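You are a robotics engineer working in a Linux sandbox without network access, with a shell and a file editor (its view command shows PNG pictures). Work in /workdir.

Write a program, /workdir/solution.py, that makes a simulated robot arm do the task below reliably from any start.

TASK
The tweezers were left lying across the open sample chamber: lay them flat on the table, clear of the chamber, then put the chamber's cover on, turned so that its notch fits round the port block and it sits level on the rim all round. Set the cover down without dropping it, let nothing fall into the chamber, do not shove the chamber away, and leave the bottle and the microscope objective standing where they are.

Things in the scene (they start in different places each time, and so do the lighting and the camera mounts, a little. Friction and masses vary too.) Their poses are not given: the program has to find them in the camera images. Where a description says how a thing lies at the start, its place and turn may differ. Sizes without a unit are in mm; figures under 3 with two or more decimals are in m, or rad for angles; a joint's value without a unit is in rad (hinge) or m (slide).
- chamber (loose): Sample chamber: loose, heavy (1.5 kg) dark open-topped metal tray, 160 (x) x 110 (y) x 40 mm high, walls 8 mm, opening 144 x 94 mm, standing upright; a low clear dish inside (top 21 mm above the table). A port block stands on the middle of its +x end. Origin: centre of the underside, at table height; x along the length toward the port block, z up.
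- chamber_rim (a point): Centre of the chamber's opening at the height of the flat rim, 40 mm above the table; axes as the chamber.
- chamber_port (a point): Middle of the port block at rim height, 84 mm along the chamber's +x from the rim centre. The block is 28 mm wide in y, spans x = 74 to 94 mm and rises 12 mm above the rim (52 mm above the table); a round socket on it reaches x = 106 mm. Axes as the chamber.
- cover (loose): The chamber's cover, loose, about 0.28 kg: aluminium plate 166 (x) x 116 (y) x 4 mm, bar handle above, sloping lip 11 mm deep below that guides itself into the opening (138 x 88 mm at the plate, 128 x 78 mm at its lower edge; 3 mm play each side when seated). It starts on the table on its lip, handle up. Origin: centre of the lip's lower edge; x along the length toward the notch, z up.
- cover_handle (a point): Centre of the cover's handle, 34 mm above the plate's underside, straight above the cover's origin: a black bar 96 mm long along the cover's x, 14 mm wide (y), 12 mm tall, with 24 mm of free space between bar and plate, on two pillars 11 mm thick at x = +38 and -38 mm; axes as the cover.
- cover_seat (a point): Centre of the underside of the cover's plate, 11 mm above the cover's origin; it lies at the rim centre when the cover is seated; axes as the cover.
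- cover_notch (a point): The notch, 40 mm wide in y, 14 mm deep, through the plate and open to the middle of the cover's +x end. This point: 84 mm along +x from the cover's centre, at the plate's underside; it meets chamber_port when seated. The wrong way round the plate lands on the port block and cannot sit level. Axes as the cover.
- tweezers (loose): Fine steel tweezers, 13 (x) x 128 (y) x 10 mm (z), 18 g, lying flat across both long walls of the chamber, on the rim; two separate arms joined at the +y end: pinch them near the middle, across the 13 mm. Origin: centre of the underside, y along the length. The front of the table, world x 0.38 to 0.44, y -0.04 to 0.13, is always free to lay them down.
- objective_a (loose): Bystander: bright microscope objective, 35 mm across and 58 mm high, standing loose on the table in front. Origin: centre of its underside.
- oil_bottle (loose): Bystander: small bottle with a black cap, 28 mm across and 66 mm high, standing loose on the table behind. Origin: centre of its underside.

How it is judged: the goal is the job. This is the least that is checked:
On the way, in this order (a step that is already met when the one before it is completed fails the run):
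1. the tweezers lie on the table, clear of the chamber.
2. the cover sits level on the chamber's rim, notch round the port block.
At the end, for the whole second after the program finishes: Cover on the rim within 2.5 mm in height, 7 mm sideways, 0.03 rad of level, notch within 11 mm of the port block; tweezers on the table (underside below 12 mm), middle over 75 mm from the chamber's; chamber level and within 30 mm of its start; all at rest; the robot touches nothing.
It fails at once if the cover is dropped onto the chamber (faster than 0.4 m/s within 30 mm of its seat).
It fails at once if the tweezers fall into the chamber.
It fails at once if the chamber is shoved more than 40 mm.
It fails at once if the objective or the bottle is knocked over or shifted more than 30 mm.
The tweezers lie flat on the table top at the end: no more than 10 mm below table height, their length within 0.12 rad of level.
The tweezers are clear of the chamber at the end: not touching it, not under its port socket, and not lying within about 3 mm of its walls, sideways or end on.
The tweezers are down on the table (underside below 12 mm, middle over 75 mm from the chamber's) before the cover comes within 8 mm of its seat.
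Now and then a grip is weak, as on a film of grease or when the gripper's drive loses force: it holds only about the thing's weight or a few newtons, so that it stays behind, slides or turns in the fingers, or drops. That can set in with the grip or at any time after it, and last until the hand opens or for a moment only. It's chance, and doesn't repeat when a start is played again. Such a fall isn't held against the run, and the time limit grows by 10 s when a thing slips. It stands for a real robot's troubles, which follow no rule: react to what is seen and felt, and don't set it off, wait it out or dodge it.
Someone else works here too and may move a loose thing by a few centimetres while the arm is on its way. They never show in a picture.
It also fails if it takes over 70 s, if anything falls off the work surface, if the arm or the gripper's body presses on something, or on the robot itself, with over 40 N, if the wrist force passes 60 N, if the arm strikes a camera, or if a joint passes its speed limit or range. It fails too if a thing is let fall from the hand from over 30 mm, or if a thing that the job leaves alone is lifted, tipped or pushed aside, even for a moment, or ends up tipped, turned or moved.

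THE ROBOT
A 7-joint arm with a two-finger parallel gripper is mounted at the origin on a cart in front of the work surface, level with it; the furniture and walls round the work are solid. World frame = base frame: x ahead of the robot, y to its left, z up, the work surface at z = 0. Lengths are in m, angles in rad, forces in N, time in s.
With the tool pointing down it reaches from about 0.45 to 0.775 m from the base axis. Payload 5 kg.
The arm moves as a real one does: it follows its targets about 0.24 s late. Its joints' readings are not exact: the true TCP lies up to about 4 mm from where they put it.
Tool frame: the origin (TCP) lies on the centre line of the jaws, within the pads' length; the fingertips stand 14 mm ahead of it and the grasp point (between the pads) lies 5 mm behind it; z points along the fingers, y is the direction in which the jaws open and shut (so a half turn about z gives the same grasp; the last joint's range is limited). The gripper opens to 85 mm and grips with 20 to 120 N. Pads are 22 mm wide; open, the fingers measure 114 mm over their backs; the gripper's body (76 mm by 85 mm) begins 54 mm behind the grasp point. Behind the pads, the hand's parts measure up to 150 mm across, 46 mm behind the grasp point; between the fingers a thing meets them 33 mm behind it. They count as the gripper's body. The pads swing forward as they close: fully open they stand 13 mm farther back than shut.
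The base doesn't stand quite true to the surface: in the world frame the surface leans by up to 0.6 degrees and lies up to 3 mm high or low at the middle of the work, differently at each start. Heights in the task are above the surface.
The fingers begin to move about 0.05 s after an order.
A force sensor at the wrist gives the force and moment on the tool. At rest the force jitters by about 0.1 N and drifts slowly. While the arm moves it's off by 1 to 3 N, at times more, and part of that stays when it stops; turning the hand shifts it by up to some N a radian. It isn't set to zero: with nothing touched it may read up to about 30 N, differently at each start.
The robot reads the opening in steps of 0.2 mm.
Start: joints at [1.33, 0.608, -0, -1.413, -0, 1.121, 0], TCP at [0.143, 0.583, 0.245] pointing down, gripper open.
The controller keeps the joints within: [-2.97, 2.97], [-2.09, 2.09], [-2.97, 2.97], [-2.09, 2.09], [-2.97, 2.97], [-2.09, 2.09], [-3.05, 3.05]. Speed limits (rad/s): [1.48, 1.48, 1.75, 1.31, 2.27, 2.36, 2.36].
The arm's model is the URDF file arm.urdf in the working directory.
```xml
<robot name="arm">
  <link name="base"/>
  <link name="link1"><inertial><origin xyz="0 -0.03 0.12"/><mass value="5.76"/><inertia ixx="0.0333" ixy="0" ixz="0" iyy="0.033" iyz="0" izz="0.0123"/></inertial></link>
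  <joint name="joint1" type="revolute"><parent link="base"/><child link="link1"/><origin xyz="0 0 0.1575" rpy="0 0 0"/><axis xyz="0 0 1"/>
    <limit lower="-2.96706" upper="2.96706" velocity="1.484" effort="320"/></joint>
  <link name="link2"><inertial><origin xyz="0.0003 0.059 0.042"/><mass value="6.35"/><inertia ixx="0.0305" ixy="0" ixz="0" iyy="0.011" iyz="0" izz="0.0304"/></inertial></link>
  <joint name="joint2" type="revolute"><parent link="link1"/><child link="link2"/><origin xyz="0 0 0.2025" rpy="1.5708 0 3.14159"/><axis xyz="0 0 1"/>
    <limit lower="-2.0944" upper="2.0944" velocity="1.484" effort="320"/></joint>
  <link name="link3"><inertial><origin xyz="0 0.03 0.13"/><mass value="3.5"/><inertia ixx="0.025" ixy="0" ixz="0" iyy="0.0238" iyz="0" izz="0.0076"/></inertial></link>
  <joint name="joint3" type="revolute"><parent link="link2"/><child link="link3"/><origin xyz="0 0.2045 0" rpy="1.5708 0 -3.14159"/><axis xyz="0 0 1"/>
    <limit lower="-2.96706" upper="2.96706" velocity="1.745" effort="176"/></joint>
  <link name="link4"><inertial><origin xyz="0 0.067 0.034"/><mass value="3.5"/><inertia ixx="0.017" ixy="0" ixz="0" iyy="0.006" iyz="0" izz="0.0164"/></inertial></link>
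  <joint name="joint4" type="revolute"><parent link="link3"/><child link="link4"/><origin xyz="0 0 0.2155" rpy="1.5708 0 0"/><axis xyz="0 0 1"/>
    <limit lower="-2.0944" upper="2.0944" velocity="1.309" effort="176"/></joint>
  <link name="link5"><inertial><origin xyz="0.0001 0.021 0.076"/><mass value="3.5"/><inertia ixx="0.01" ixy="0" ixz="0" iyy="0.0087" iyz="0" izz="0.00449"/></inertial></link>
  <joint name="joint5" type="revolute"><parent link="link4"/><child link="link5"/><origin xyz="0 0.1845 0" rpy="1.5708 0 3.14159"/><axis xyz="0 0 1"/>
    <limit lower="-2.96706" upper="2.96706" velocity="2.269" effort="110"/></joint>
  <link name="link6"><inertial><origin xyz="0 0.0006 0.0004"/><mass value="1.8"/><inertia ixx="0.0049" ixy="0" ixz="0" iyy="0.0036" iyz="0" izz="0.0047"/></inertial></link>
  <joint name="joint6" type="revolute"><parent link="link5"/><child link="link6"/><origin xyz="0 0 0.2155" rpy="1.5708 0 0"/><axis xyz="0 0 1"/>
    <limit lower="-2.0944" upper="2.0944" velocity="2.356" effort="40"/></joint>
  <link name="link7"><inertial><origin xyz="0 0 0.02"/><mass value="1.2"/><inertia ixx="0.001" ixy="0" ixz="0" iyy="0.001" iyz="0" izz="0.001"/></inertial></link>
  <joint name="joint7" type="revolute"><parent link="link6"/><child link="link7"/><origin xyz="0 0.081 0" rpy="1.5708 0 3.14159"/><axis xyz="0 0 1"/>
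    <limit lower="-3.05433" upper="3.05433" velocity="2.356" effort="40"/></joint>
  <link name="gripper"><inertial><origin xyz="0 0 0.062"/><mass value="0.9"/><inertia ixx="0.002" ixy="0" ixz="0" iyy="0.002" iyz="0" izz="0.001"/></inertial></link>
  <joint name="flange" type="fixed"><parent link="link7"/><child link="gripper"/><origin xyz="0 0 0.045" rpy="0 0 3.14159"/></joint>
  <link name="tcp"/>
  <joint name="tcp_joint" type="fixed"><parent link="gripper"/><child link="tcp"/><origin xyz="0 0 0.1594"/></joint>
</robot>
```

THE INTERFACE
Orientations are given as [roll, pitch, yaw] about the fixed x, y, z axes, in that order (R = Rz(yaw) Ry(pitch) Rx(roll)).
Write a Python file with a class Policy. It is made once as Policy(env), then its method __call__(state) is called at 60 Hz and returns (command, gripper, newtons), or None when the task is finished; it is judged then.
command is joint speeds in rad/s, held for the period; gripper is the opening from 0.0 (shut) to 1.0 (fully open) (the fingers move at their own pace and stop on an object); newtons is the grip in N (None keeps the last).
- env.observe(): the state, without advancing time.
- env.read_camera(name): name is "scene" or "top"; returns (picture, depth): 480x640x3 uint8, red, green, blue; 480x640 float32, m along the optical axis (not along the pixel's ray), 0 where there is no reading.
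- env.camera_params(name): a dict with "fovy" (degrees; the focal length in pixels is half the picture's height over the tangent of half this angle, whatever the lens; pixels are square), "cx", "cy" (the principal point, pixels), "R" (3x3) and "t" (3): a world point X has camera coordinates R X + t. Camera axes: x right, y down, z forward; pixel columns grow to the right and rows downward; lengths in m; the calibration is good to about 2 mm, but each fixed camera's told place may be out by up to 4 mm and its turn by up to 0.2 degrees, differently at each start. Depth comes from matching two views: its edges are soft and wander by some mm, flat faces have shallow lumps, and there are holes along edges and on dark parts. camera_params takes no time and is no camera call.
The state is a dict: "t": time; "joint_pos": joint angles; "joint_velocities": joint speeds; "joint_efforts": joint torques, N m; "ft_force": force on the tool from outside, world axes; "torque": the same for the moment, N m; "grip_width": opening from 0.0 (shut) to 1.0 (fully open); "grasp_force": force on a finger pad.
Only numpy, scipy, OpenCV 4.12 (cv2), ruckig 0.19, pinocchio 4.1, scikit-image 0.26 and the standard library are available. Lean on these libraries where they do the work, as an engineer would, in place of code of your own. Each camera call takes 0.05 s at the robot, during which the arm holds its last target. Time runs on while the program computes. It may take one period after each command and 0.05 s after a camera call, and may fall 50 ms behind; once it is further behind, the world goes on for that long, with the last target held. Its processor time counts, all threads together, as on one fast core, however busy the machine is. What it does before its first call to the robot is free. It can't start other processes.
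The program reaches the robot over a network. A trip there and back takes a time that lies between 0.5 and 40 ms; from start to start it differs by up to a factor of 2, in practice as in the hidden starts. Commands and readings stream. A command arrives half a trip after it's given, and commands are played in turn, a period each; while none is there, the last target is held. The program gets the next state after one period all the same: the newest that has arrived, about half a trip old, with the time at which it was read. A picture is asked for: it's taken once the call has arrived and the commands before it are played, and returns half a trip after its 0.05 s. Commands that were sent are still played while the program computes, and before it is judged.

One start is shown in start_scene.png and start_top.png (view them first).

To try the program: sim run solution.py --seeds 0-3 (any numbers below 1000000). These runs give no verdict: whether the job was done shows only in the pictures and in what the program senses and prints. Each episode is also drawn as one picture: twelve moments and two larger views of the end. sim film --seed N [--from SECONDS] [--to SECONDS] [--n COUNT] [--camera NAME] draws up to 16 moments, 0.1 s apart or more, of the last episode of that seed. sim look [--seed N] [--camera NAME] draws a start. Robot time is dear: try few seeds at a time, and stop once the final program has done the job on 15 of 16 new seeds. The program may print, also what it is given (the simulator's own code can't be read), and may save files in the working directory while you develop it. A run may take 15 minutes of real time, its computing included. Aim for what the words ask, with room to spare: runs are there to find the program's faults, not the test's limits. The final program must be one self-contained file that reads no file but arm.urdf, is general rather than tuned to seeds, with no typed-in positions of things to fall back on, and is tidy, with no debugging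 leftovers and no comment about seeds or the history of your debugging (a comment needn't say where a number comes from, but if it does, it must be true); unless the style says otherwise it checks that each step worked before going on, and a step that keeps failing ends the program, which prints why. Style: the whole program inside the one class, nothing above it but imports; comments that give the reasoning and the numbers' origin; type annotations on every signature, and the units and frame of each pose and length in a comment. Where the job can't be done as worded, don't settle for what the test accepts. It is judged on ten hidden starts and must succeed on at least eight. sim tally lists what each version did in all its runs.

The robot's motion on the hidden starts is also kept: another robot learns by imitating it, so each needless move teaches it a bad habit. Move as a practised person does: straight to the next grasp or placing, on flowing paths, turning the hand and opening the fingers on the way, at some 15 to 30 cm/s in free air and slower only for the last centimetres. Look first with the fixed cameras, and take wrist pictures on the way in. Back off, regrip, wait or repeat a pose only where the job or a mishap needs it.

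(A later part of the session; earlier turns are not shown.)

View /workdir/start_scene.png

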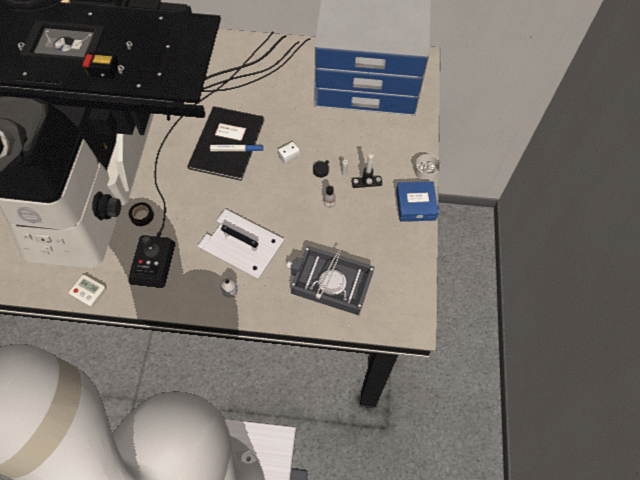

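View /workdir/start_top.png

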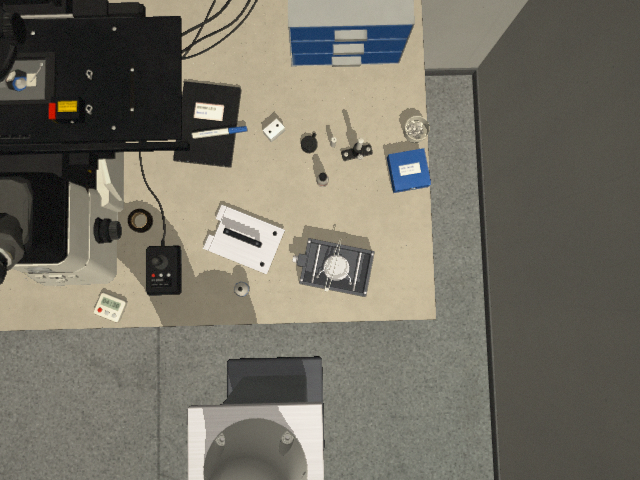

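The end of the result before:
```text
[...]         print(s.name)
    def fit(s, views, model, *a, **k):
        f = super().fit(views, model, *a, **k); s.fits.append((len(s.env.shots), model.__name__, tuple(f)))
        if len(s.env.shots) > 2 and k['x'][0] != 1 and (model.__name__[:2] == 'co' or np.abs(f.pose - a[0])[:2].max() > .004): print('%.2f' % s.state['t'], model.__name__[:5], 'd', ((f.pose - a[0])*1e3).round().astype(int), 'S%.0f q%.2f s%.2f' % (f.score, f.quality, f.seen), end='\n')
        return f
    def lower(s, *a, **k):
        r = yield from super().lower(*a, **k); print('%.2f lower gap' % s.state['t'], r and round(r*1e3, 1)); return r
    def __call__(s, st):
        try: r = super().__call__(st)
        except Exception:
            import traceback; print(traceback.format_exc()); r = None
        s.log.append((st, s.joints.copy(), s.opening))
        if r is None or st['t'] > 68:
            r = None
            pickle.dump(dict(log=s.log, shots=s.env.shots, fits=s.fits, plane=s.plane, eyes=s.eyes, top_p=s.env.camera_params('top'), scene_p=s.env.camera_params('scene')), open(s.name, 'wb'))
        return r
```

```bash
cd /workdir && sed -n 258,500p solution.py
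```

```bash
cd /workdir && sed -n 500,740p solution.py
```

```text
                if np.all(abs(error[:2]) < 0.004) and error[2] < 0.008:
                    # The lip is in the opening: a firmer push turns the cover level in the pads.
                    yield from self.lower(self.goal - [0, 0, error[2], 0, 0, 0], error[2], touch=5.0)
                    return
                self.stroke(self.goal + [0, 0, 0.004, 0, 0, 0])  # off the rim or the port block
                yield from self.finish(0.1)
            # Aimed 1 mm short in x: that way the lip has 8 mm to spare, the other way the notch has 5.
            seat = self.compose(self.compose(seated, [-0.001, 0, 0, 0, 0, 0]), self.relative(cover, self.hand()))
            self.stroke([*seat[:2], self.goal[2], *seat[3:]], 0.15)
            # The correction has to be over before the lip reaches the rim, 11 mm above the seat.
            yield from self.finish(self.OVERLAP if attempt == 0 else 0.0)
            # It slows 2 mm above the port block, and earlier if the cover has moved in the fingers.
            slid = abs(cover[2] - expected[2]) + 0.03 * abs(cover[4] - expected[4])
            gap = yield from self.lower(seat, 0.003, 0.014 + slid)
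            if gap is None or gap < 0.004:  # a weak grip feels no touch; the final look will tell
                return
            yield from self.pause(0.2)  # to stand still for the next picture
        raise self.Mishap("the cover does not go down onto the rim")

    def is_seated(self, cover: np.ndarray) -> bool:
        """Seated, the cover is within 3 mm and 0.05 rad; the rest of the margin is for the fit."""
        error = self.relative(self.compose(self.chamber, self.SEATED), cover)
        return bool(np.all(abs(error) < [0.005, 0.005, 0.005, 0.06, 0.06, 0.07]))

    def plan_cover(self) -> tuple[np.ndarray, np.ndarray]:
        """Hand poses to grasp and to seat the cover, with the least turning that joint 7 allows."""
        grasps = self.half_turns(self.compose(self.cover, self.COVER_GRASP))
        seats = self.half_turns(self.compose(self.compose(self.chamber, self.SEATED), self.COVER_GRASP))
        turning = abs(grasps[:, 5] - self.goal[5])[:, None] + abs(seats[:, 5] - grasps[:, 5, None])
        cost = turning + self.wrist_cost(grasps)[:, None] + self.wrist_cost(seats)
        # An odd number of half turns between the two would put the notch at the wrong end.
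        cost[np.indices(cost.shape).sum(0) % 2 == 1] = np.inf
        first, second = np.unravel_index(np.argmin(cost), cost.shape)
        return grasps[first], seats[second]

    # ------------------------------------------------------------------ after a mishap

    def put_back(self) -> Steps:
        """Sets anything still held down where it came from, feeling for it from 2 cm up."""
        if self.holding:
            try:
                yield from self.rise(self.HOVER)
                self.travel(self.picked_at, self.goal[2])
                yield from self.finish()
                yield from self.lower(self.picked_at, 0.003, 0.020)
            except self.Mishap as mishap:
                print(f"While putting it back: {mishap}.")
                self.goal, self.strokes = self.target(), []
            yield from self.release(0.045)

    def left_behind(self) -> bool:
        """Whether the thing got away during the lift, and so should lie much as it did."""
        if self.let_go_at is None or np.linalg.norm(self.let_go_at[:2] - self.picked_at[:2]) > 0.01:
            return False
        self.let_go_at = None  # good for one try; if that fails as well, it takes a proper look
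        return True

    def last_place(self, thing: np.ndarray, grasp: np.ndarray) -> np.ndarray:
        """Where to look for a thing (pose, on the table): below where the hand lost it, else where it was."""
        if self.let_go_at is not None:
            thing = self.let_go_at - grasp
        return np.array([*thing[:2], self.table(thing), 0, 0, thing[5]])

    def step_aside(self) -> Steps:
        """Clears both cameras' sight of the bench and returns their views, top first."""
        yield from self.rise(self.HOVER)
        self.travel(self.nearest(np.array([*self.LOOKOUT, 0, 0, self.goal[5]])), self.LOOKOUT[2])
        yield from self.arrive(0.02)
        return [self.look(camera) for camera in ("top", "scene")]

    def relocate_tweezers(self) -> Steps:
        """Finds the tweezers again; returns whether they already lie flat and clear of everything."""
        if self.left_behind():
            yield from self.rise(self.PEEK)
            return False
        views = yield from self.step_aside()
        self.chamber = self.follow(views[0], self.chamber_model, self.chamber)
        self.cover = self.follow(views[0], self.cover_model, self.cover)
        self.tweezers = self.find_fallen_tweezers(views, self.last_place(self.tweezers, self.TWEEZERS_GRASP))
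        along = [self.compose(self.tweezers, [0, y, 0, 0, 0, 0]) for y in np.linspace(-0.064, 0.064, 9)]
        apart = np.linalg.norm(self.tweezers[:2] - self.chamber[:2]) > 0.078  # 75 mm are asked for
        return apart and all(self.support(point, 0.012) == 0 for point in along)  # half their width and 5 mm

    def find_fallen_tweezers(self, views: Sequence[View], place: np.ndarray) -> np.ndarray:
        """The tweezers' pose near a pose on the table. They may lie on the rim, the table or the cover."""
        lines = [self.fine_lines(view) for view in views]
        # The chamber, the cover and its bar leave marks too: boxes (m, their frames) blank them out.
        marks = [self.faint_marks(view) for view in views]
        marks = [self.hide(view, self.chamber, (-0.085, -0.06, 0), (0.11, 0.06, 0.045)) for view in marks]
        on_table = [self.hide(view, self.cover, (-0.088, -0.063, 0), (0.088, 0.063, 0.02)) for view in marks]
        on_cover = [self.hide(view, self.cover, (-0.053, -0.012, 0.015), (0.053, 0.012, 0.051)) for view in marks]
        # The scores asked for lie between those of the tweezers and of clutter in practice pictures.
        for height, pictures, model, score in (
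            (self.RIM, lines, self.tweezers_model, 22),
            (0.0, on_table, self.tweezers_streak, 38),
            (self.PLATE, on_cover, self.tweezers_streak, 38),
        ):
            guess = place + [0, 0, height, 0, 0, 0]
            flat = self.fit_both_ways(pictures, model, guess, x=(75, 3), y=(75, 5), yaw=(0.8, 0.08))
            clutter = height == 0 and self.taken[tuple(self.cell(flat.pose[:2]))]
            if flat.score < score or clutter or self.support(flat.pose) != height:
                continue
            if height == self.RIM:  # one end may have dipped into the chamber
                leaning = self.fit(
                    pictures, model, flat.pose, x=(10, 2.5), y=(10, 5), z=(20, 4), roll=(0.4, 0.1), yaw=(0.08, 0.04)
                )
                if leaning.score > flat.score + 12:
                    return leaning.pose
            return flat.pose
        raise self.Mishap("the tweezers are nowhere to be seen")

    def support(self, pose: np.ndarray, margin: float = 0.0) -> float:
        """Height above the table (m) of what lies under a pose, or within `margin` (m) of it."""
        x, y = self.relative(self.chamber, pose)[:2]
        on_socket = 0 < x < 0.106 + margin and abs(y) < 0.014 + margin
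        if on_socket or (abs(x) < 0.080 + margin and abs(y) < 0.055 + margin):
            return self.RIM
        x, y = self.relative(self.cover, pose)[:2]
        return self.PLATE if abs(x) < 0.083 and abs(y) < 0.058 else 0.0

    def relocate_cover(self) -> Steps:
        """Finds the cover again, tilted or not; returns whether it is seated."""
        if self.left_behind():
            return False
        top, scene = yield from self.step_aside()
        place = self.last_place(self.cover, self.COVER_GRASP)
        # From above, height and tilt hardly show, so that view goes first and both then settle them.
        guess = place + [0, 0, 0.018, 0, 0, 0]  # about midway between table and rim
        for reach in (64, 140):  # mm; the wide search is slow, and needed only if it skidded off the chamber
            rough = self.fit_both_ways([top], self.cover_model, guess, x=(reach, 4), y=(reach, 4), yaw=(0.78, 0.06))
            if rough.quality > 0.5:
                break
        fit = self.fit(
            [top, scene], self.cover_model, rough.pose,
            x=(12, 4), y=(12, 4), z=(24, 6), roll=(0.4, 0.1), pitch=(0.3, 0.1), yaw=(0.05, 0.05),
        )
        if fit.quality < self.GOOD or fit.seen < 0.5:
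            raise self.Mishap("the cover is nowhere to be seen")
        self.cover = fit.pose
        if np.all(abs(self.cover[3:5]) < 0.06) and self.cover[2] - self.table(self.cover) < 0.008:
            self.cover[2:5] = self.table(self.cover), 0, 0  # flat on the table, to within the fit's error
        self.chamber = self.follow(self.hide_cover(scene, self.cover), self.chamber_model, self.chamber)
        return self.is_seated(self.cover)

    # ------------------------------------------------------------------ hand

    def width(self) -> float:
        """Between the pads (m)."""
        return self.state["grip_width"] * self.FULL_OPENING

    def pick(self, pose: np.ndarray, name: str, height: float) -> Steps:
        """Grasps the thing at a hand pose and starts lifting it to a TCP height (m, world)."""
        yield from self.reach(pose, name)
        self.picked_at = pose
        for _ in range(3):
            yield from self.close(name)
            self.travel(pose, height)
            while self.remaining() > self.OVERLAP and not self.slack():
                yield self.tick()
            if not self.slack():
                return
            print(f"At {self.state['t']:.1f} s the grip on the {name} went slack; gripping again.")
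            self.halt()
            yield from self.release(0.030)
            self.stroke(pose, 0.05)
            yield from self.arrive(0.002)
        raise self.Mishap(f"the grip on the {name} keeps going slack")

    def reach(self, pose: np.ndarray, name: str) -> Steps:
        """Goes down to a hand pose with the fingers open, sideways corrections first."""
        self.travel(pose, self.goal[2])
        yield from self.finish(self.OVERLAP)
        self.stroke(pose, 0.16)
        for _ in range(round((self.remaining() + 1.0) / self.PERIOD)):
            if self.distance() < 0.005:  # the rest is covered while the fingers close
                return
            if self.touches(5.0):
                self.halt()
                raise self.Mishap(f"the fingers struck something on the way to the {name}")
            yield self.tick()
        raise self.Mishap(f"the hand does not reach the {name}")

    def close(self, name: str) -> Steps:
        """Closes the fingers until they stand still, and checks that the thing is between them."""
        self.opening, self.let_go_at = 0.0, None
        widths = deque([1.0], maxlen=5)
        for _ in range(60):
            yield self.tick()
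            widths.append(self.width())
            if widths[-1] < 0.020 and np.ptp(widths) < 0.0003:
                break
        # Squeezed, the tweezers read about 11 mm and the cover's bar 13 mm.
        if not 0.006 < self.width() < 0.017:
            self.opening = 0.045
            raise self.Mishap(f"the fingers closed to {1000 * self.width():.0f} mm instead of on the {name}")
        self.holding = True

    def slack(self) -> bool:
        """Whether the grip has lost its force while the load is still low enough to let go of.
        Higher up a slack grip is kept, as it may yet hold."""
        return self.state["grasp_force"] < 0.15 * self.GRIP and self.hand()[2] - self.picked_at[2] < 0.002

    def release(self, opening: float) -> Steps:
        """Opens the fingers to the given width (m) and waits until they are free of the thing."""
        self.holding, self.opening, self.let_go_at = False, opening, self.hand()
        for _ in range(40):
            if self.width() > 0.020:
                return
            yield self.tick()

    def touches(self, force: float) -> bool:
        """Whether the upward force has grown by `force` (N) in the last 0.2 s. So short a span
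        takes out the sensor's offset, its drift and the weight of the load."""
        forces, heights = np.array(self.felt).T
        # Braking from a fast descent also shows as a rising force, up to about 2 N.
        speed = abs(heights[-1] - heights[0]) / (len(heights) * self.PERIOD)
        return bool(forces[-1] - forces[:4].mean() > force + 40 * max(speed - 0.005, 0))

    def lower(self, pose: np.ndarray, firm: float, soft: float = 0.0, touch: float = 1.2) -> Steps:
        """Goes down toward a hand pose until the force rises by `touch` (N). Returns how far above
        the pose that was (m), or None if there was no touch down to 6 mm below it.

        A square landing builds up some 100 N per mm and the arm takes 0.1 s to react, so it creeps
        at 4 mm/s from `firm` (m) above the pose. A load that lands on one edge turns in the fingers,
        so 12 mm/s will do from `soft` (m) above it.
        """
        slow, unloaded = max(firm, soft), self.felt[0][0]
        for level, speed in ((slow + 0.001, 0.18), (firm, 0.012), (-0.006, 0.004)):
            if self.goal[2] > pose[2] + level:
                self.stroke(pose + [0, 0, level, 0, 0, 0], speed)
            while self.remaining() > 0.03:
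                near = self.felt[-1][1] - pose[2] < slow + 0.003  # higher up the sensor errs by some N
                wedged = self.felt[-1][0] - unloaded > 20.0  # a slow rise escapes touches()
                if wedged or self.touches(touch if near else 5.0):
                    self.halt()
                    return self.goal[2] - pose[2]
                yield self.tick()
        return None

    # ------------------------------------------------------------------ motion

    def stroke(self, pose: Sequence[float], speed: float = SPEED) -> None:
        """Starts a straight jerk-limited move of the goal to a hand pose, at up to `speed` (m/s).
```

```text
        """Starts a straight jerk-limited move of the goal to a hand pose, at up to `speed` (m/s).
        Strokes that overlap in time add up, which rounds the corner between them."""
        shift = np.asarray(pose, float) - self.goal
        # A radian counts as 0.2 m: the hand turns at 1.4 rad/s at most, joint 7 may do 2.36.
        length = max(np.linalg.norm(shift[:3]), 0.2 * np.linalg.norm(shift[3:]), 1e-6)
        order, progress = ruckig.InputParameter(1), ruckig.Trajectory(1)
        order.current_position, order.target_position = [0.0], [1.0]
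        order.max_velocity = [speed / length]
        order.max_acceleration, order.max_jerk = [0.9 / length], [6.0 / length]
        ruckig.Ruckig(1).calculate(order, progress)
        self.strokes.append(self.Stroke(self.clock, progress, shift))
        self.goal = self.goal + shift

    def travel(self, pose: np.ndarray, height: float) -> None:
        """Starts the move to above a hand pose, at a TCP height (m, world)."""
        self.stroke([*pose[:2], height, *pose[3:]])

    def rise(self, height: float) -> Steps:
        """Goes straight up to a TCP height (m, world); returns early enough to flow into a traverse."""
        if self.goal[2] < height:
            self.travel(self.goal, height)
            yield from self.finish(self.OVERLAP)

    def remaining(self) -> float:
        """Time until the last stroke ends (s)."""
        return max((s.start + s.progress.duration - self.clock for s in self.strokes), default=0.0)

    def distance(self) -> float:
        """From the TCP to the goal (m), a radian counting as the cover's 0.1 m half diagonal."""
        return float(np.linalg.norm((self.hand() - self.goal) * [1, 1, 1, 0.1, 0.1, 0.1]))

    def finish(self, lead: float = 0.0) -> Steps:
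        """Plays the strokes until `lead` (s) before their end."""
        while self.remaining() > lead:
            yield self.tick()

    def arrive(self, tolerance: float) -> Steps:
        """Plays the strokes and lets the lagging arm come within `tolerance` (m) of the goal."""
        yield from self.finish()
        for _ in range(90):
            if self.distance() < tolerance:
                return
            yield self.tick()
        raise self.Mishap("the arm does not reach its goal")

    def pause(self, seconds: float) -> Steps:
        """Starts nothing new for a time (s)."""
        for _ in range(round(seconds / self.PERIOD)):
            yield self.tick()

    def halt(self) -> None:
        """Stops on contact: the target runs ahead of the arm, so it is pulled back to the arm."""
        self.goal, self.strokes = self.hand(), []

    def target(self) -> np.ndarray:
        """The hand pose that the strokes have got to."""
        done = [(s.progress.at_time(self.clock - s.start)[0][0], s.shift) for s in self.strokes]
        return self.goal - sum((1 - share) * shift for share, shift in done)

    def tick(self) -> Command:
        """One period along the strokes, watching the grip."""
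        if self.holding and self.width() < 0.003:
            self.holding, self.opening, self.let_go_at = False, 0.045, self.hand()
            raise self.Mishap("the load slipped out of the fingers")
        self.clock += self.PERIOD
        self.strokes = [s for s in self.strokes if s.start + s.progress.duration > self.clock]
        pose = self.target()
        joints = self.solve(pose, 2, self.elbow(pose))
        if abs(joints[6]) > self.WRIST_RANGE:  # the elbow supplies the turn that joint 7 lacks
            joints = self.solve(pose, 6, np.copysign(self.WRIST_RANGE, joints[6]))
        joints = np.clip(joints, self.arm.lowerPositionLimit + 0.015, self.arm.upperPositionLimit - 0.015)
        speeds = (joints - self.joints) / self.PERIOD
        speeds /= max(1.0, np.max(abs(speeds) / (0.85 * self.arm.velocityLimit)))
        self.joints += speeds * self.PERIOD
        return speeds, self.opening / self.FULL_OPENING, self.GRIP

    # ------------------------------------------------------------------ kinematics

    def hand(self) -> np.ndarray:
        """The hand's pose by the joints' readings."""
        pin.framesForwardKinematics(self.arm, self.arm_data, np.asarray(self.state["joint_pos"], float))
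        tcp = self.arm_data.oMf[self.tcp_frame]
        return self.unwind(np.r_[tcp.translation, pin.rpy.matrixToRpy(tcp.rotation * [1, -1, -1])])

    def elbow(self, pose: np.ndarray) -> float:
        """Joint 3 for a hand pose: it swings in gently once the arm is passing the microscope."""
        share = np.clip((0.9 - np.arctan2(pose[1], pose[0])) / 0.75, 0, 1)
        return self.ELBOW * share**2 * (3 - 2 * share)

    def solve(self, pose: np.ndarray, fixed: int, angle: float, rounds: int = 3) -> np.ndarray:
        """Joints for a hand pose by Newton's method, with the spare freedom taken up by fixing one."""
        rotation = pin.rpy.rpyToMatrix(pose[3:]) * [1, -1, -1]
        joints, free = self.joints.copy(), np.arange(7) != fixed
        joints[fixed] = angle
        for _ in range(rounds):
            jacobian = pin.computeFrameJacobian(
                self.arm, self.arm_data, joints, self.tcp_frame, pin.LOCAL_WORLD_ALIGNED
            )
            tcp = pin.updateFramePlacement(self.arm, self.arm_data, self.tcp_frame)
            error = np.r_[pose[:3] - tcp.translation, pin.log3(rotation @ tcp.rotation.T)]
            step = np.linalg.solve(jacobian[:, free], error)
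            joints[free] += step / max(1.0, np.max(abs(step)) / 0.3)  # short steps keep the posture
        return joints

    def half_turns(self, pose: np.ndarray) -> np.ndarray:
        """The hand poses that give the same grasp, a whole number of half turns apart."""
        return np.array([[*pose[:3], *pose[3:5] * (-1) ** k, pose[5] + k * np.pi] for k in range(-3, 4)])

    def wrist_cost(self, poses: np.ndarray) -> np.ndarray:
        """Penalty (rad) for hand poses at one place that take joint 7 near or past its range."""
        yaw = self.target()[5]
        reference = self.solve(np.array([*poses[0, :3], 0, 0, yaw]), 2, self.elbow(poses[0]), 15)[6]
        return 100 * np.maximum(abs(reference + yaw - poses[:, 5]) - self.WRIST_RANGE + 0.05, 0)

    def nearest(self, pose: np.ndarray) -> np.ndarray:
        """Of the equivalent hand poses, the one within range that needs the least turning."""
        poses = self.half_turns(pose)
        return poses[np.argmin(abs(poses[:, 5] - self.goal[5]) + self.wrist_cost(poses))]

    def unwind(self, pose: np.ndarray) -> np.ndarray:
        """The same pose with its yaw within half a turn of the goal's."""
        return pose - [0, 0, 0, 0, 0, 2 * np.pi * round((pose[5] - self.goal[5]) / (2 * np.pi))]

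    @staticmethod
    def placement(pose: Sequence[float]) -> pin.SE3:
        """A pose as a rigid transform."""
        pose = np.asarray(pose, float)
        return pin.SE3(pin.rpy.rpyToMatrix(pose[3:]), pose[:3])

    def compose(self, frame: np.ndarray, local: Sequence[float]) -> np.ndarray:
        """The world pose of a pose given in another pose's frame."""
        placed = self.placement(frame) * self.placement(local)
        return self.unwind(np.r_[placed.translation, pin.rpy.matrixToRpy(placed.rotation)])

    def relative(self, frame: np.ndarray, pose: np.ndarray) -> np.ndarray:
        """A world pose in another pose's frame."""
        local = self.placement(frame).actInv(self.placement(pose))
        return np.r_[local.translation, pin.rpy.matrixToRpy(local.rotation)]

    # ------------------------------------------------------------------ cameras

    def load_camera(self, camera: str, params: dict[str, Any]) -> None:
        """Keeps a camera's lens (3x3, world directions to pixels), eye (m, world) and rays."""
        focal = 240 / np.tan(np.radians(params["fovy"]) / 2)
        rotation = np.array(params["R"])
        self.lenses[camera] = np.array([[focal, 0, params["cx"]], [0, focal, params["cy"]], [0, 0, 1]]) @ rotation
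        self.eyes[camera] = -rotation.T @ np.array(params["t"])
        rows, columns = np.mgrid[:480, :640]
        pixels = np.stack([columns, rows, np.ones_like(rows)], -1)
        # Each pixel's ray (world axes), scaled to unit depth.
        self.rays[camera] = (pixels @ np.linalg.inv(self.lenses[camera]).T).astype(np.float32)

    def look(self, camera: str) -> View:
        """Takes a picture and blanks out the robot."""
        view = self.develop(camera, *self.env.read_camera(camera))
        self.state = self.env.observe()
        # The black gripper gives poor depth, so it is blanked by boxes (m, hand's frame) round fingers and links.
        half = self.width() / 2 + 0.015
        view = self.hide(view, self.hand(), (-0.013, -half, -0.005), (0.013, half, 0.04))
        return self.hide(view, self.hand(), (-0.02, -0.06, 0.04), (0.02, 0.06, 0.10))

    def develop(self, camera: str, picture: np.ndarray, depth: np.ndarray) -> View:
        """Only blue is kept: that is where the grey cover differs most from the beige table.
        The logarithm keeps an edge as strong in the arm's shadow as outside it."""
        blue = cv2.GaussianBlur(picture[..., 2].astype(np.float32), (3, 3), 0.6)
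        light = np.log(blue / self.exposure[camera] + 0.15)  # the floor keeps noise in the blacks small
        lens, eye = self.lenses[camera], self.eyes[camera]
        height = depth * self.rays[camera][..., 2] + np.float32(eye[2] - self.depth_offset[camera])
        height[depth == 0] = np.nan
        arm = (height > 0.17).astype(np.uint8)  # above the cover's bar even when it is carried
        light[cv2.dilate(arm, np.ones((5, 5), np.uint8)) > 0] = np.nan
        return self.View(light, height, np.c_[lens, -lens @ eye], eye)

    def hide(self, view: View, pose: np.ndarray, low: Sequence[float], high: Sequence[float]) -> View:
        """Blanks out a box given by two corners (m) in a pose's frame."""
        corners = np.array([[*corner, 1] for corner in product(*zip(low, high))])
        pixels = corners @ (view.projection @ self.placement(pose).homogeneous).T
        hull = cv2.convexHull(np.rint(pixels[:, :2] / pixels[:, 2:]).astype(np.int32))
        return view._replace(light=cv2.fillConvexPoly(view.light.copy(), hull, np.nan))

    def hide_cover(self, view: View, cover: np.ndarray) -> View:
        """Blanks out the cover's plate with 3 mm to spare."""
        return self.hide(view, cover, (-0.086, -0.061, 0.008), (0.086, 0.061, 0.016))

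    def fine_lines(self, view: View) -> View:
        """Keeps only thin bright things, less the chamber's two rails, which look like tweezers."""
        ground = cv2.morphologyEx(np.nan_to_num(view.light, nan=-2), cv2.MORPH_OPEN, np.ones((7, 7), np.uint8))
        view = view._replace(light=view.light - ground)
        for x in (-0.05, 0.05):
            view = self.hide(view, self.chamber, (x - 0.002, -0.045, 0.018), (x + 0.002, 0.045, 0.02))
        return view

    def faint_marks(self, view: View) -> View:
        """Amplifies whatever differs from its surroundings: steel on a pale ground hardly shows."""
        grey = np.clip(100 * np.nan_to_num(view.light) + 200, 0, 255).astype(np.uint8)  # wide medians need bytes
        ground = cv2.medianBlur(grey, 9).astype(np.float32) / 100 - 2
        return view._replace(light=4 * cv2.GaussianBlur(abs(view.light - ground), (3, 3), 0.7))

    def table(self, place: np.ndarray) -> np.ndarray:
        """Height of the table under one or more places (m, world)."""
        return (place[..., :2] - self.MIDDLE) @ self.plane[:2] + self.plane[2]

    # ------------------------------------------------------------------ finding things

    def survey(self) -> None:
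        """Finds the table, the chamber, the cover and the tweezers with both cameras."""
        shots = {camera: self.env.read_camera(camera) for camera in self.eyes}
        bench = self.map_bench(shots)
        self.taken = (cv2.blur(bench[..., 0], (3, 3)) > -0.2).astype(np.uint8)  # raised, or beyond the edge
        self.taken[[0, -1]] = self.taken[:, [0, -1]] = 1
        top, scene = (self.develop(camera, *shots[camera]) for camera in ("top", "scene"))
        pairs = []
        for thing, model in (("chamber", self.chamber_model), ("cover", self.cover_model)):
            rough = self.match_stencils(bench, thing)
            ways = []
            for turn in (0, np.pi):
                above = self.fit([top], model, rough + [0, 0, 0, 0, 0, turn], x=(16, 4), y=(16, 4), yaw=(0.15, 0.05))
                ways.append((above, self.fit([scene], model, above.pose, x=(12, 4), y=(12, 4), yaw=(0, 0.02))))
            above, aslant = ways[np.argmax([a.score + b.score for a, b in ways])]
            if min(above.quality, aslant.quality) < self.GOOD:
                raise self.Mishap(f"the {thing} is not to be seen")
            pairs.append([above.pose, aslant.pose])
        # The two calibrations disagree by some mm. Meeting halfway halves the error and lets
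        # later pictures from either camera be compared with these poses.
        pairs = np.array(pairs)
        gap = (pairs[:, 1, :3] - pairs[:, 0, :3]).mean(0)  # level, as both fits keep the table's height
        self.eyes["top"] += gap / 2
        self.eyes["scene"] -= gap / 2
        self.chamber, self.cover = pairs.mean(1)
        views = [self.fine_lines(self.develop(camera, *shot)) for camera, shot in shots.items()]
        across = self.compose(self.chamber, [0, 0, self.RIM, 0, 0, 0])
        best = self.fit_both_ways(views, self.tweezers_model, across, x=(50, 2.5), y=(16, 4), yaw=(0.4, 0.05))
        if best.quality < self.FAINT:
            raise self.Mishap("no tweezers are to be seen across the chamber")
        self.tweezers = best.pose

    def map_bench(self, shots: dict[str, tuple[np.ndarray, np.ndarray]]) -> np.ndarray:
        """Measures the table's plane and brightness. Returns a plan of the bench whose three layers
        say, from -1 to 1, whether a cell is raised (over 7 mm), tall (over 26 mm) and dark.
        Cells that neither camera sees are 0."""
        planes, cells, layers = [], [], []
```

```bash
cd /workdir && echo 2 > mode && cat solution.py dbg.txt inj.txt > inj.py && sim run inj.py --seeds 25
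```

```text
seed 25: ran (17.19 s, 3.38 s of it while the program computed)
  peaks (forces smoothed over 0.04 s; joint_speed as a share of its limit): {'wrist_N': 4.35, 'joint_speed': 0.56}
  printed:
    /workdir/data/r1350029.pkl
    8.72 lower gap 2.6
    Attempt 1 at 9.2 s: INJECTED.
    12.20 cover d [1 0 0 0 0 0] S60 q0.65 s1.00
    12.20 tweez d [-12   4   0   0   0 -35] S28 q0.25 s1.00
    12.20 tweez d [-13  -1   0   0   0 -25] S32 q0.27 s1.00
    12.20 tweez d [ -23   28    0    0    0 -130] S21 q0.37 s0.50
    12.20 tweez d [ -21   31    0    0    0 -100] S20 q0.37 s0.50
    12.20 tweez d [ 5 26  0  0  0 30] S34 q0.33 s1.00
    12.20 tweez d [ 8 38  0  0  0 70] S35 q0.33 s1.00
    Attempt 2 at 12.2 s: the tweezers are nowhere to be seen.
    13.15 cover d [1 0 0 0 0 0] S60 q0.65 s1.00
    13.15 tweez d [-11   5   0   0   0 -30] S28 q0.25 s1.00
    13.15 tweez d [-13  -1   0   0   0 -25] S31 q0.27 s1.00
    13.15 tweez d [ -22   28    0    0    0 -125] S21 q0.38 s0.50
    13.15 tweez d [-21  31   0   0   0 -95] S21 q0.37 s0.50
    13.15 tweez d [ 5 26  0  0  0 30] S34 q0.33 s1.00
    13.15 tweez d [  -8   -3    0    0    0 -160] S34 q0.33 s1.00
    Attempt 3 at 13.2 s: the tweezers are nowhere to be seen.
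    14.09 cover d [1 0 0 0 0 0] S60 q0.65 s1.00
    14.09 tweez d [-11   5   0   0   0 -30] S27 q0.25 s1.00
    14.09 tweez d [-13  -1   0   0   0 -25] S32 q0.27 s1.00
    14.09 tweez d [ -23   28    0    0    0 -130] S21 q0.38 s0.50
    14.09 tweez d [ -21   31    0    0    0 -100] S21 q0.38 s0.50
    14.09 tweez d [ 8 36  0  0  0 70] S32 q0.32 s1.00
    14.09 tweez d [  -7   -3    0    0    0 -160] S34 q0.33 s1.00
    Attempt 4 at 14.1 s: the tweezers are nowhere to be seen.
    15.06 cover d [ 1  0  0  0  0 -4] S60 q0.65 s1.00
    15.06 tweez d [-11   6   0   0   0 -30] S28 q0.25 s1.00
    15.06 tweez d [-13  -1   0   0   0 -25] S32 q0.27 s1.00
    15.06 tweez d [ -22   29    0    0    0 -135] S20 q0.37 s0.50
    15.06 tweez d [ -21   31    0    0    0 -100] S20 q0.36 s0.50
    15.06 tweez d [ 5 26  0  0  0 30] S35 q0.33 s1.00
    15.06 tweez d [  -7   -3    0    0    0 -160] S35 q0.34 s1.00
    Attempt 5 at 15.1 s: the tweezers are nowhere to be seen.
    Giving up: clear_tweezers failed 5 times.
seed 25 drawn, picture: /workdir/pics/film_55_25.png
1 run
```

View /workdir/pics/film_55_25.png

```bash
cd /workdir && cat sh.py off.py; ls
```

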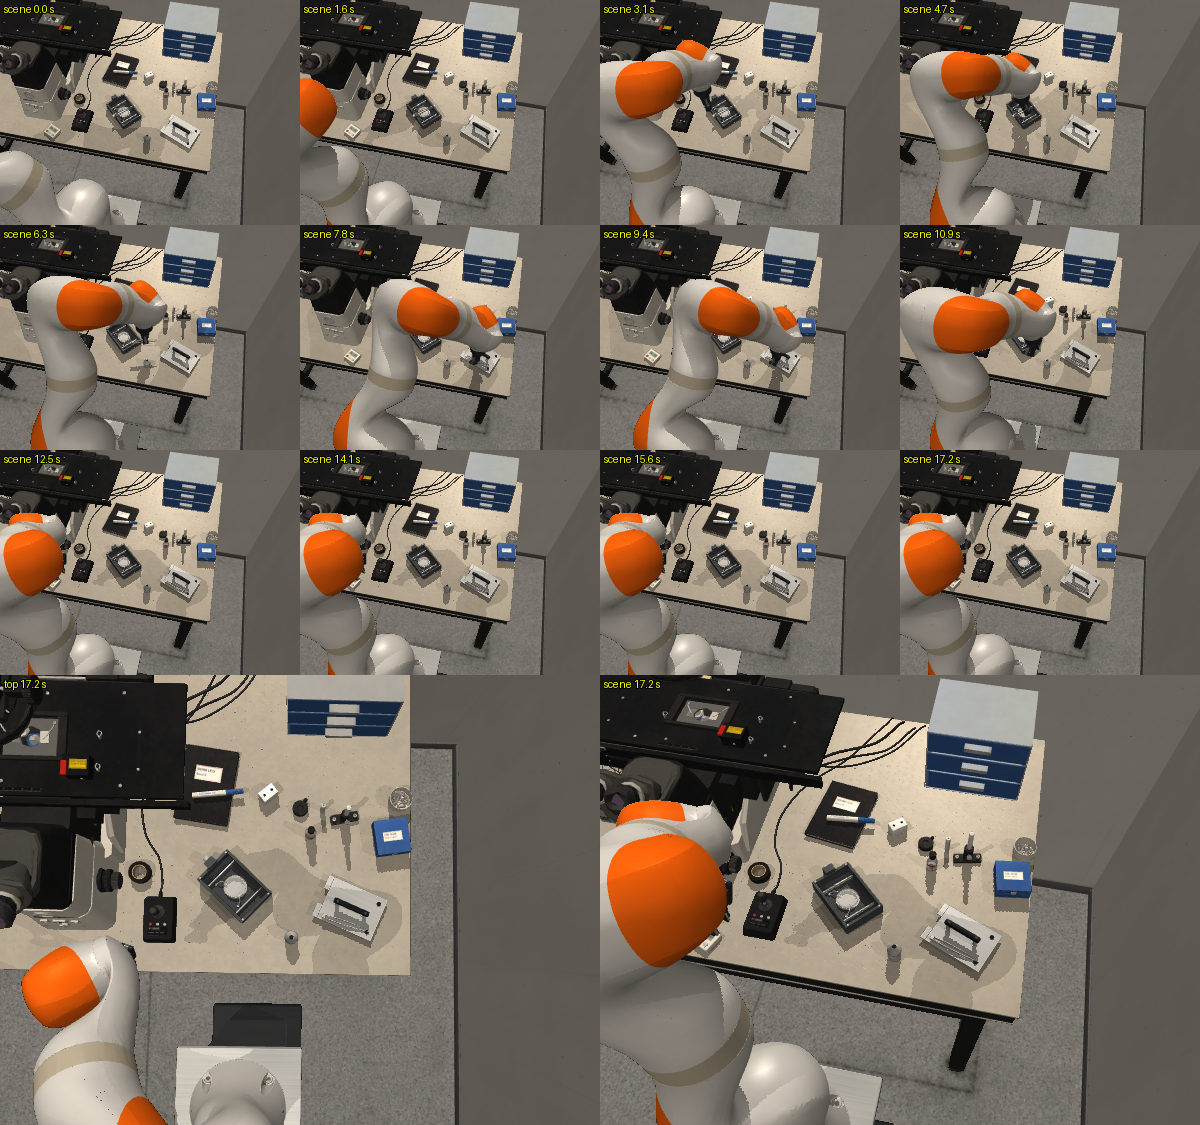

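```text
import sys,pickle,numpy as np,cv2
rows=[]
for f in sys.argv[1:]:
    d=pickle.load(open('data/r%s.pkl'%f,'rb'))
    for c,(im,dep),a,b in d['shots'][2:]:
        i=cv2.resize(im[130:350,150:430,::-1],None,fx=1.7,fy=1.7,interpolation=cv2.INTER_CUBIC);cv2.putText(i,'%s %.2f-%.2f'%(c,a['t'],b['t']),(5,20),0,.6,(0,0,255),2);rows.append(i)
while len(rows)%4: rows.append(rows[0]*0)
cv2.imwrite('a.png',np.vstack([np.hstack(rows[i:i+4]) for i in range(0,len(rows),4)]))
from v import *
import time,solution
np.set_printoptions(precision=4,suppress=True,linewidth=200)
class Env:
    def __init__(s,d): s.d=d
    def camera_params(s,c): return s.d[c+'_p']
    def read_camera(s,c): return s.d[c][0]
    def observe(s): return dict(joint_pos=np.array([1.33,.608,0,-1.413,0,1.121,0]),t=0,grip_width=1.)
class P(solution.Policy):
    quiet=False
    def fit(s,views,model,*a,**k):
        t=time.process_time();f=super().fit(views,model,*a,**k)
        if not s.quiet: print('   ',model.__name__,len(views),f.pose,round(f.score,1),round(f.quality,2),round(f.seen,2),'%.0fms'%(1e3*(time.process_time()-t)))
        return f
if __name__=='__main__':
  for d in D:
    p=P(Env(d));t=time.process_time();p.survey();print(time.process_time()-t,p.plan_cover())
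a.png
arm.urdf
b.png
bias.py
chk.py
data
dbg.txt
dev.py
ed.py
fal.py
idn.py
inj.py
inj.txt
kin.py
lg.py
mode
off.py
ov.py
pics
probe.py
rep.py
sh.py
solution.py
spot.py
start_scene.png
start_top.png
twx.py
twy.py
v.py
v2.py
v3.py
v4.py
v5.py
```

```bash
cd /workdir && cat > cv_.py <<'E'
import pickle,numpy as np,cv2,solution,time
np.set_printoptions(precision=4,suppress=True,linewidth=200)
d=pickle.load(open('data/r1350029.pkl','rb'))
class Env:
    def __init__(s): s.i=0
    def camera_params(s,c): return d[c+'_p']
    def read_camera(s,c):
        x=d['shots'][s.i]; assert x[0]==c; s.st=x[3]; s.i+=1; return x[1]
    def observe(s): return getattr(s,'st',d['log'][0][0])
e=Env();p=solution.Policy(e);p.survey()
print([x[0] for x in d['shots']])
e.i=3
views=[p.look('top'),p.look('scene')]
marks=[p.faint_marks(v) for v in views]
rows=[]
for v,m,k in zip(views,marks,(3,4)):
    c=v.projection@np.r_[p.cover[:3],1];u,w=(c[:2]/c[2]).astype(int)
    h=p.hide(m, p.cover, (-0.053, -0.012, 0.015), (0.053, 0.012, 0.051))
    f=lambda a:cv2.resize(a[w-55:w+55,u-55:u+55],None,fx=4,fy=4,interpolation=cv2.INTER_CUBIC)
    g=lambda a:cv2.cvtColor(np.clip(np.nan_to_num(a)*150,0,255).astype(np.uint8),cv2.COLOR_GRAY2BGR)
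    rows.append(np.hstack([f(d['shots'][k][1][0][...,::-1]),f(g(m.light)),f(g(h.light))]))
cv2.imwrite('a.png',np.vstack(rows))
print(p.cover)
for n,mn,f in d['fits']:
    if n==5: print(mn,f[0],p.relative(p.cover,f[0]),f[1:])
E
python cv_.py
```

View /workdir/a.png

```text
['top', 'scene', 'scene', 'top', 'scene', 'top', 'scene', 'top', 'scene', 'top', 'scene']
[ 0.5083 -0.28    0.0009  0.      0.      1.1704]
chamber_model [0.5572 0.0177 0.0004 0.     0.     0.8185] [ 0.2932  0.071  -0.0005  0.      0.     -0.3519] (71.2874984741211, 0.5829058065042867, 1.0)
chamber_model [0.5572 0.0178 0.0004 0.     0.     0.821 ] [ 0.2933  0.0711 -0.0005  0.      0.     -0.3494] (71.23414611816406, 0.5825593626344359, 1.0)
cover_model [ 0.5088 -0.2804  0.0009  0.      0.      1.1685] [-0.0002 -0.0006  0.      0.      0.     -0.0019] (60.127017974853516, 0.6520849582368293, 1.0)
cover_model [ 0.5088 -0.2805  0.0009  0.      0.      1.1704] [-0.0002 -0.0007  0.      0.     -0.      0.    ] (60.096012115478516, 0.6518231282191994, 1.0)
tweezers_model [ 0.4598 -0.2631  0.041   0.      0.     -0.3354] [-0.0034  0.0512  0.0401  0.      0.     -1.5058] (28.437819480895996, 0.2541406379555756, 1.0)
tweezers_model [ 0.4586 -0.2683  0.041   0.      0.      2.8162] [-0.0086  0.0503  0.0401  0.     -0.      1.6458] (31.95720672607422, 0.2707415526767947, 1.0)
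tweezers_streak [ 0.4489 -0.2395  0.001   0.      0.     -0.4304] [ 0.0142  0.0705  0.0001  0.      0.     -1.6008] (20.691326141357422, 0.372333247487138, 0.5)
tweezers_streak [ 0.4502 -0.2366  0.001   0.      0.      2.7412] [ 0.0173  0.0704  0.0001  0.     -0.      1.5708] (20.478415489196777, 0.3697367644891506, 0.5)
tweezers_streak [ 0.4766 -0.2412  0.016   0.      0.     -0.2704] [ 0.0234  0.0443  0.0151  0.      0.     -1.4408] (33.71578788757324, 0.3255840859762052, 1.0)
tweezers_streak [ 0.4796 -0.2297  0.016   0.      0.      2.9112] [ 0.0352  0.046   0.0151  0.     -0.      1.7408] (35.23041915893555, 0.3348196076183784, 1.0)
```

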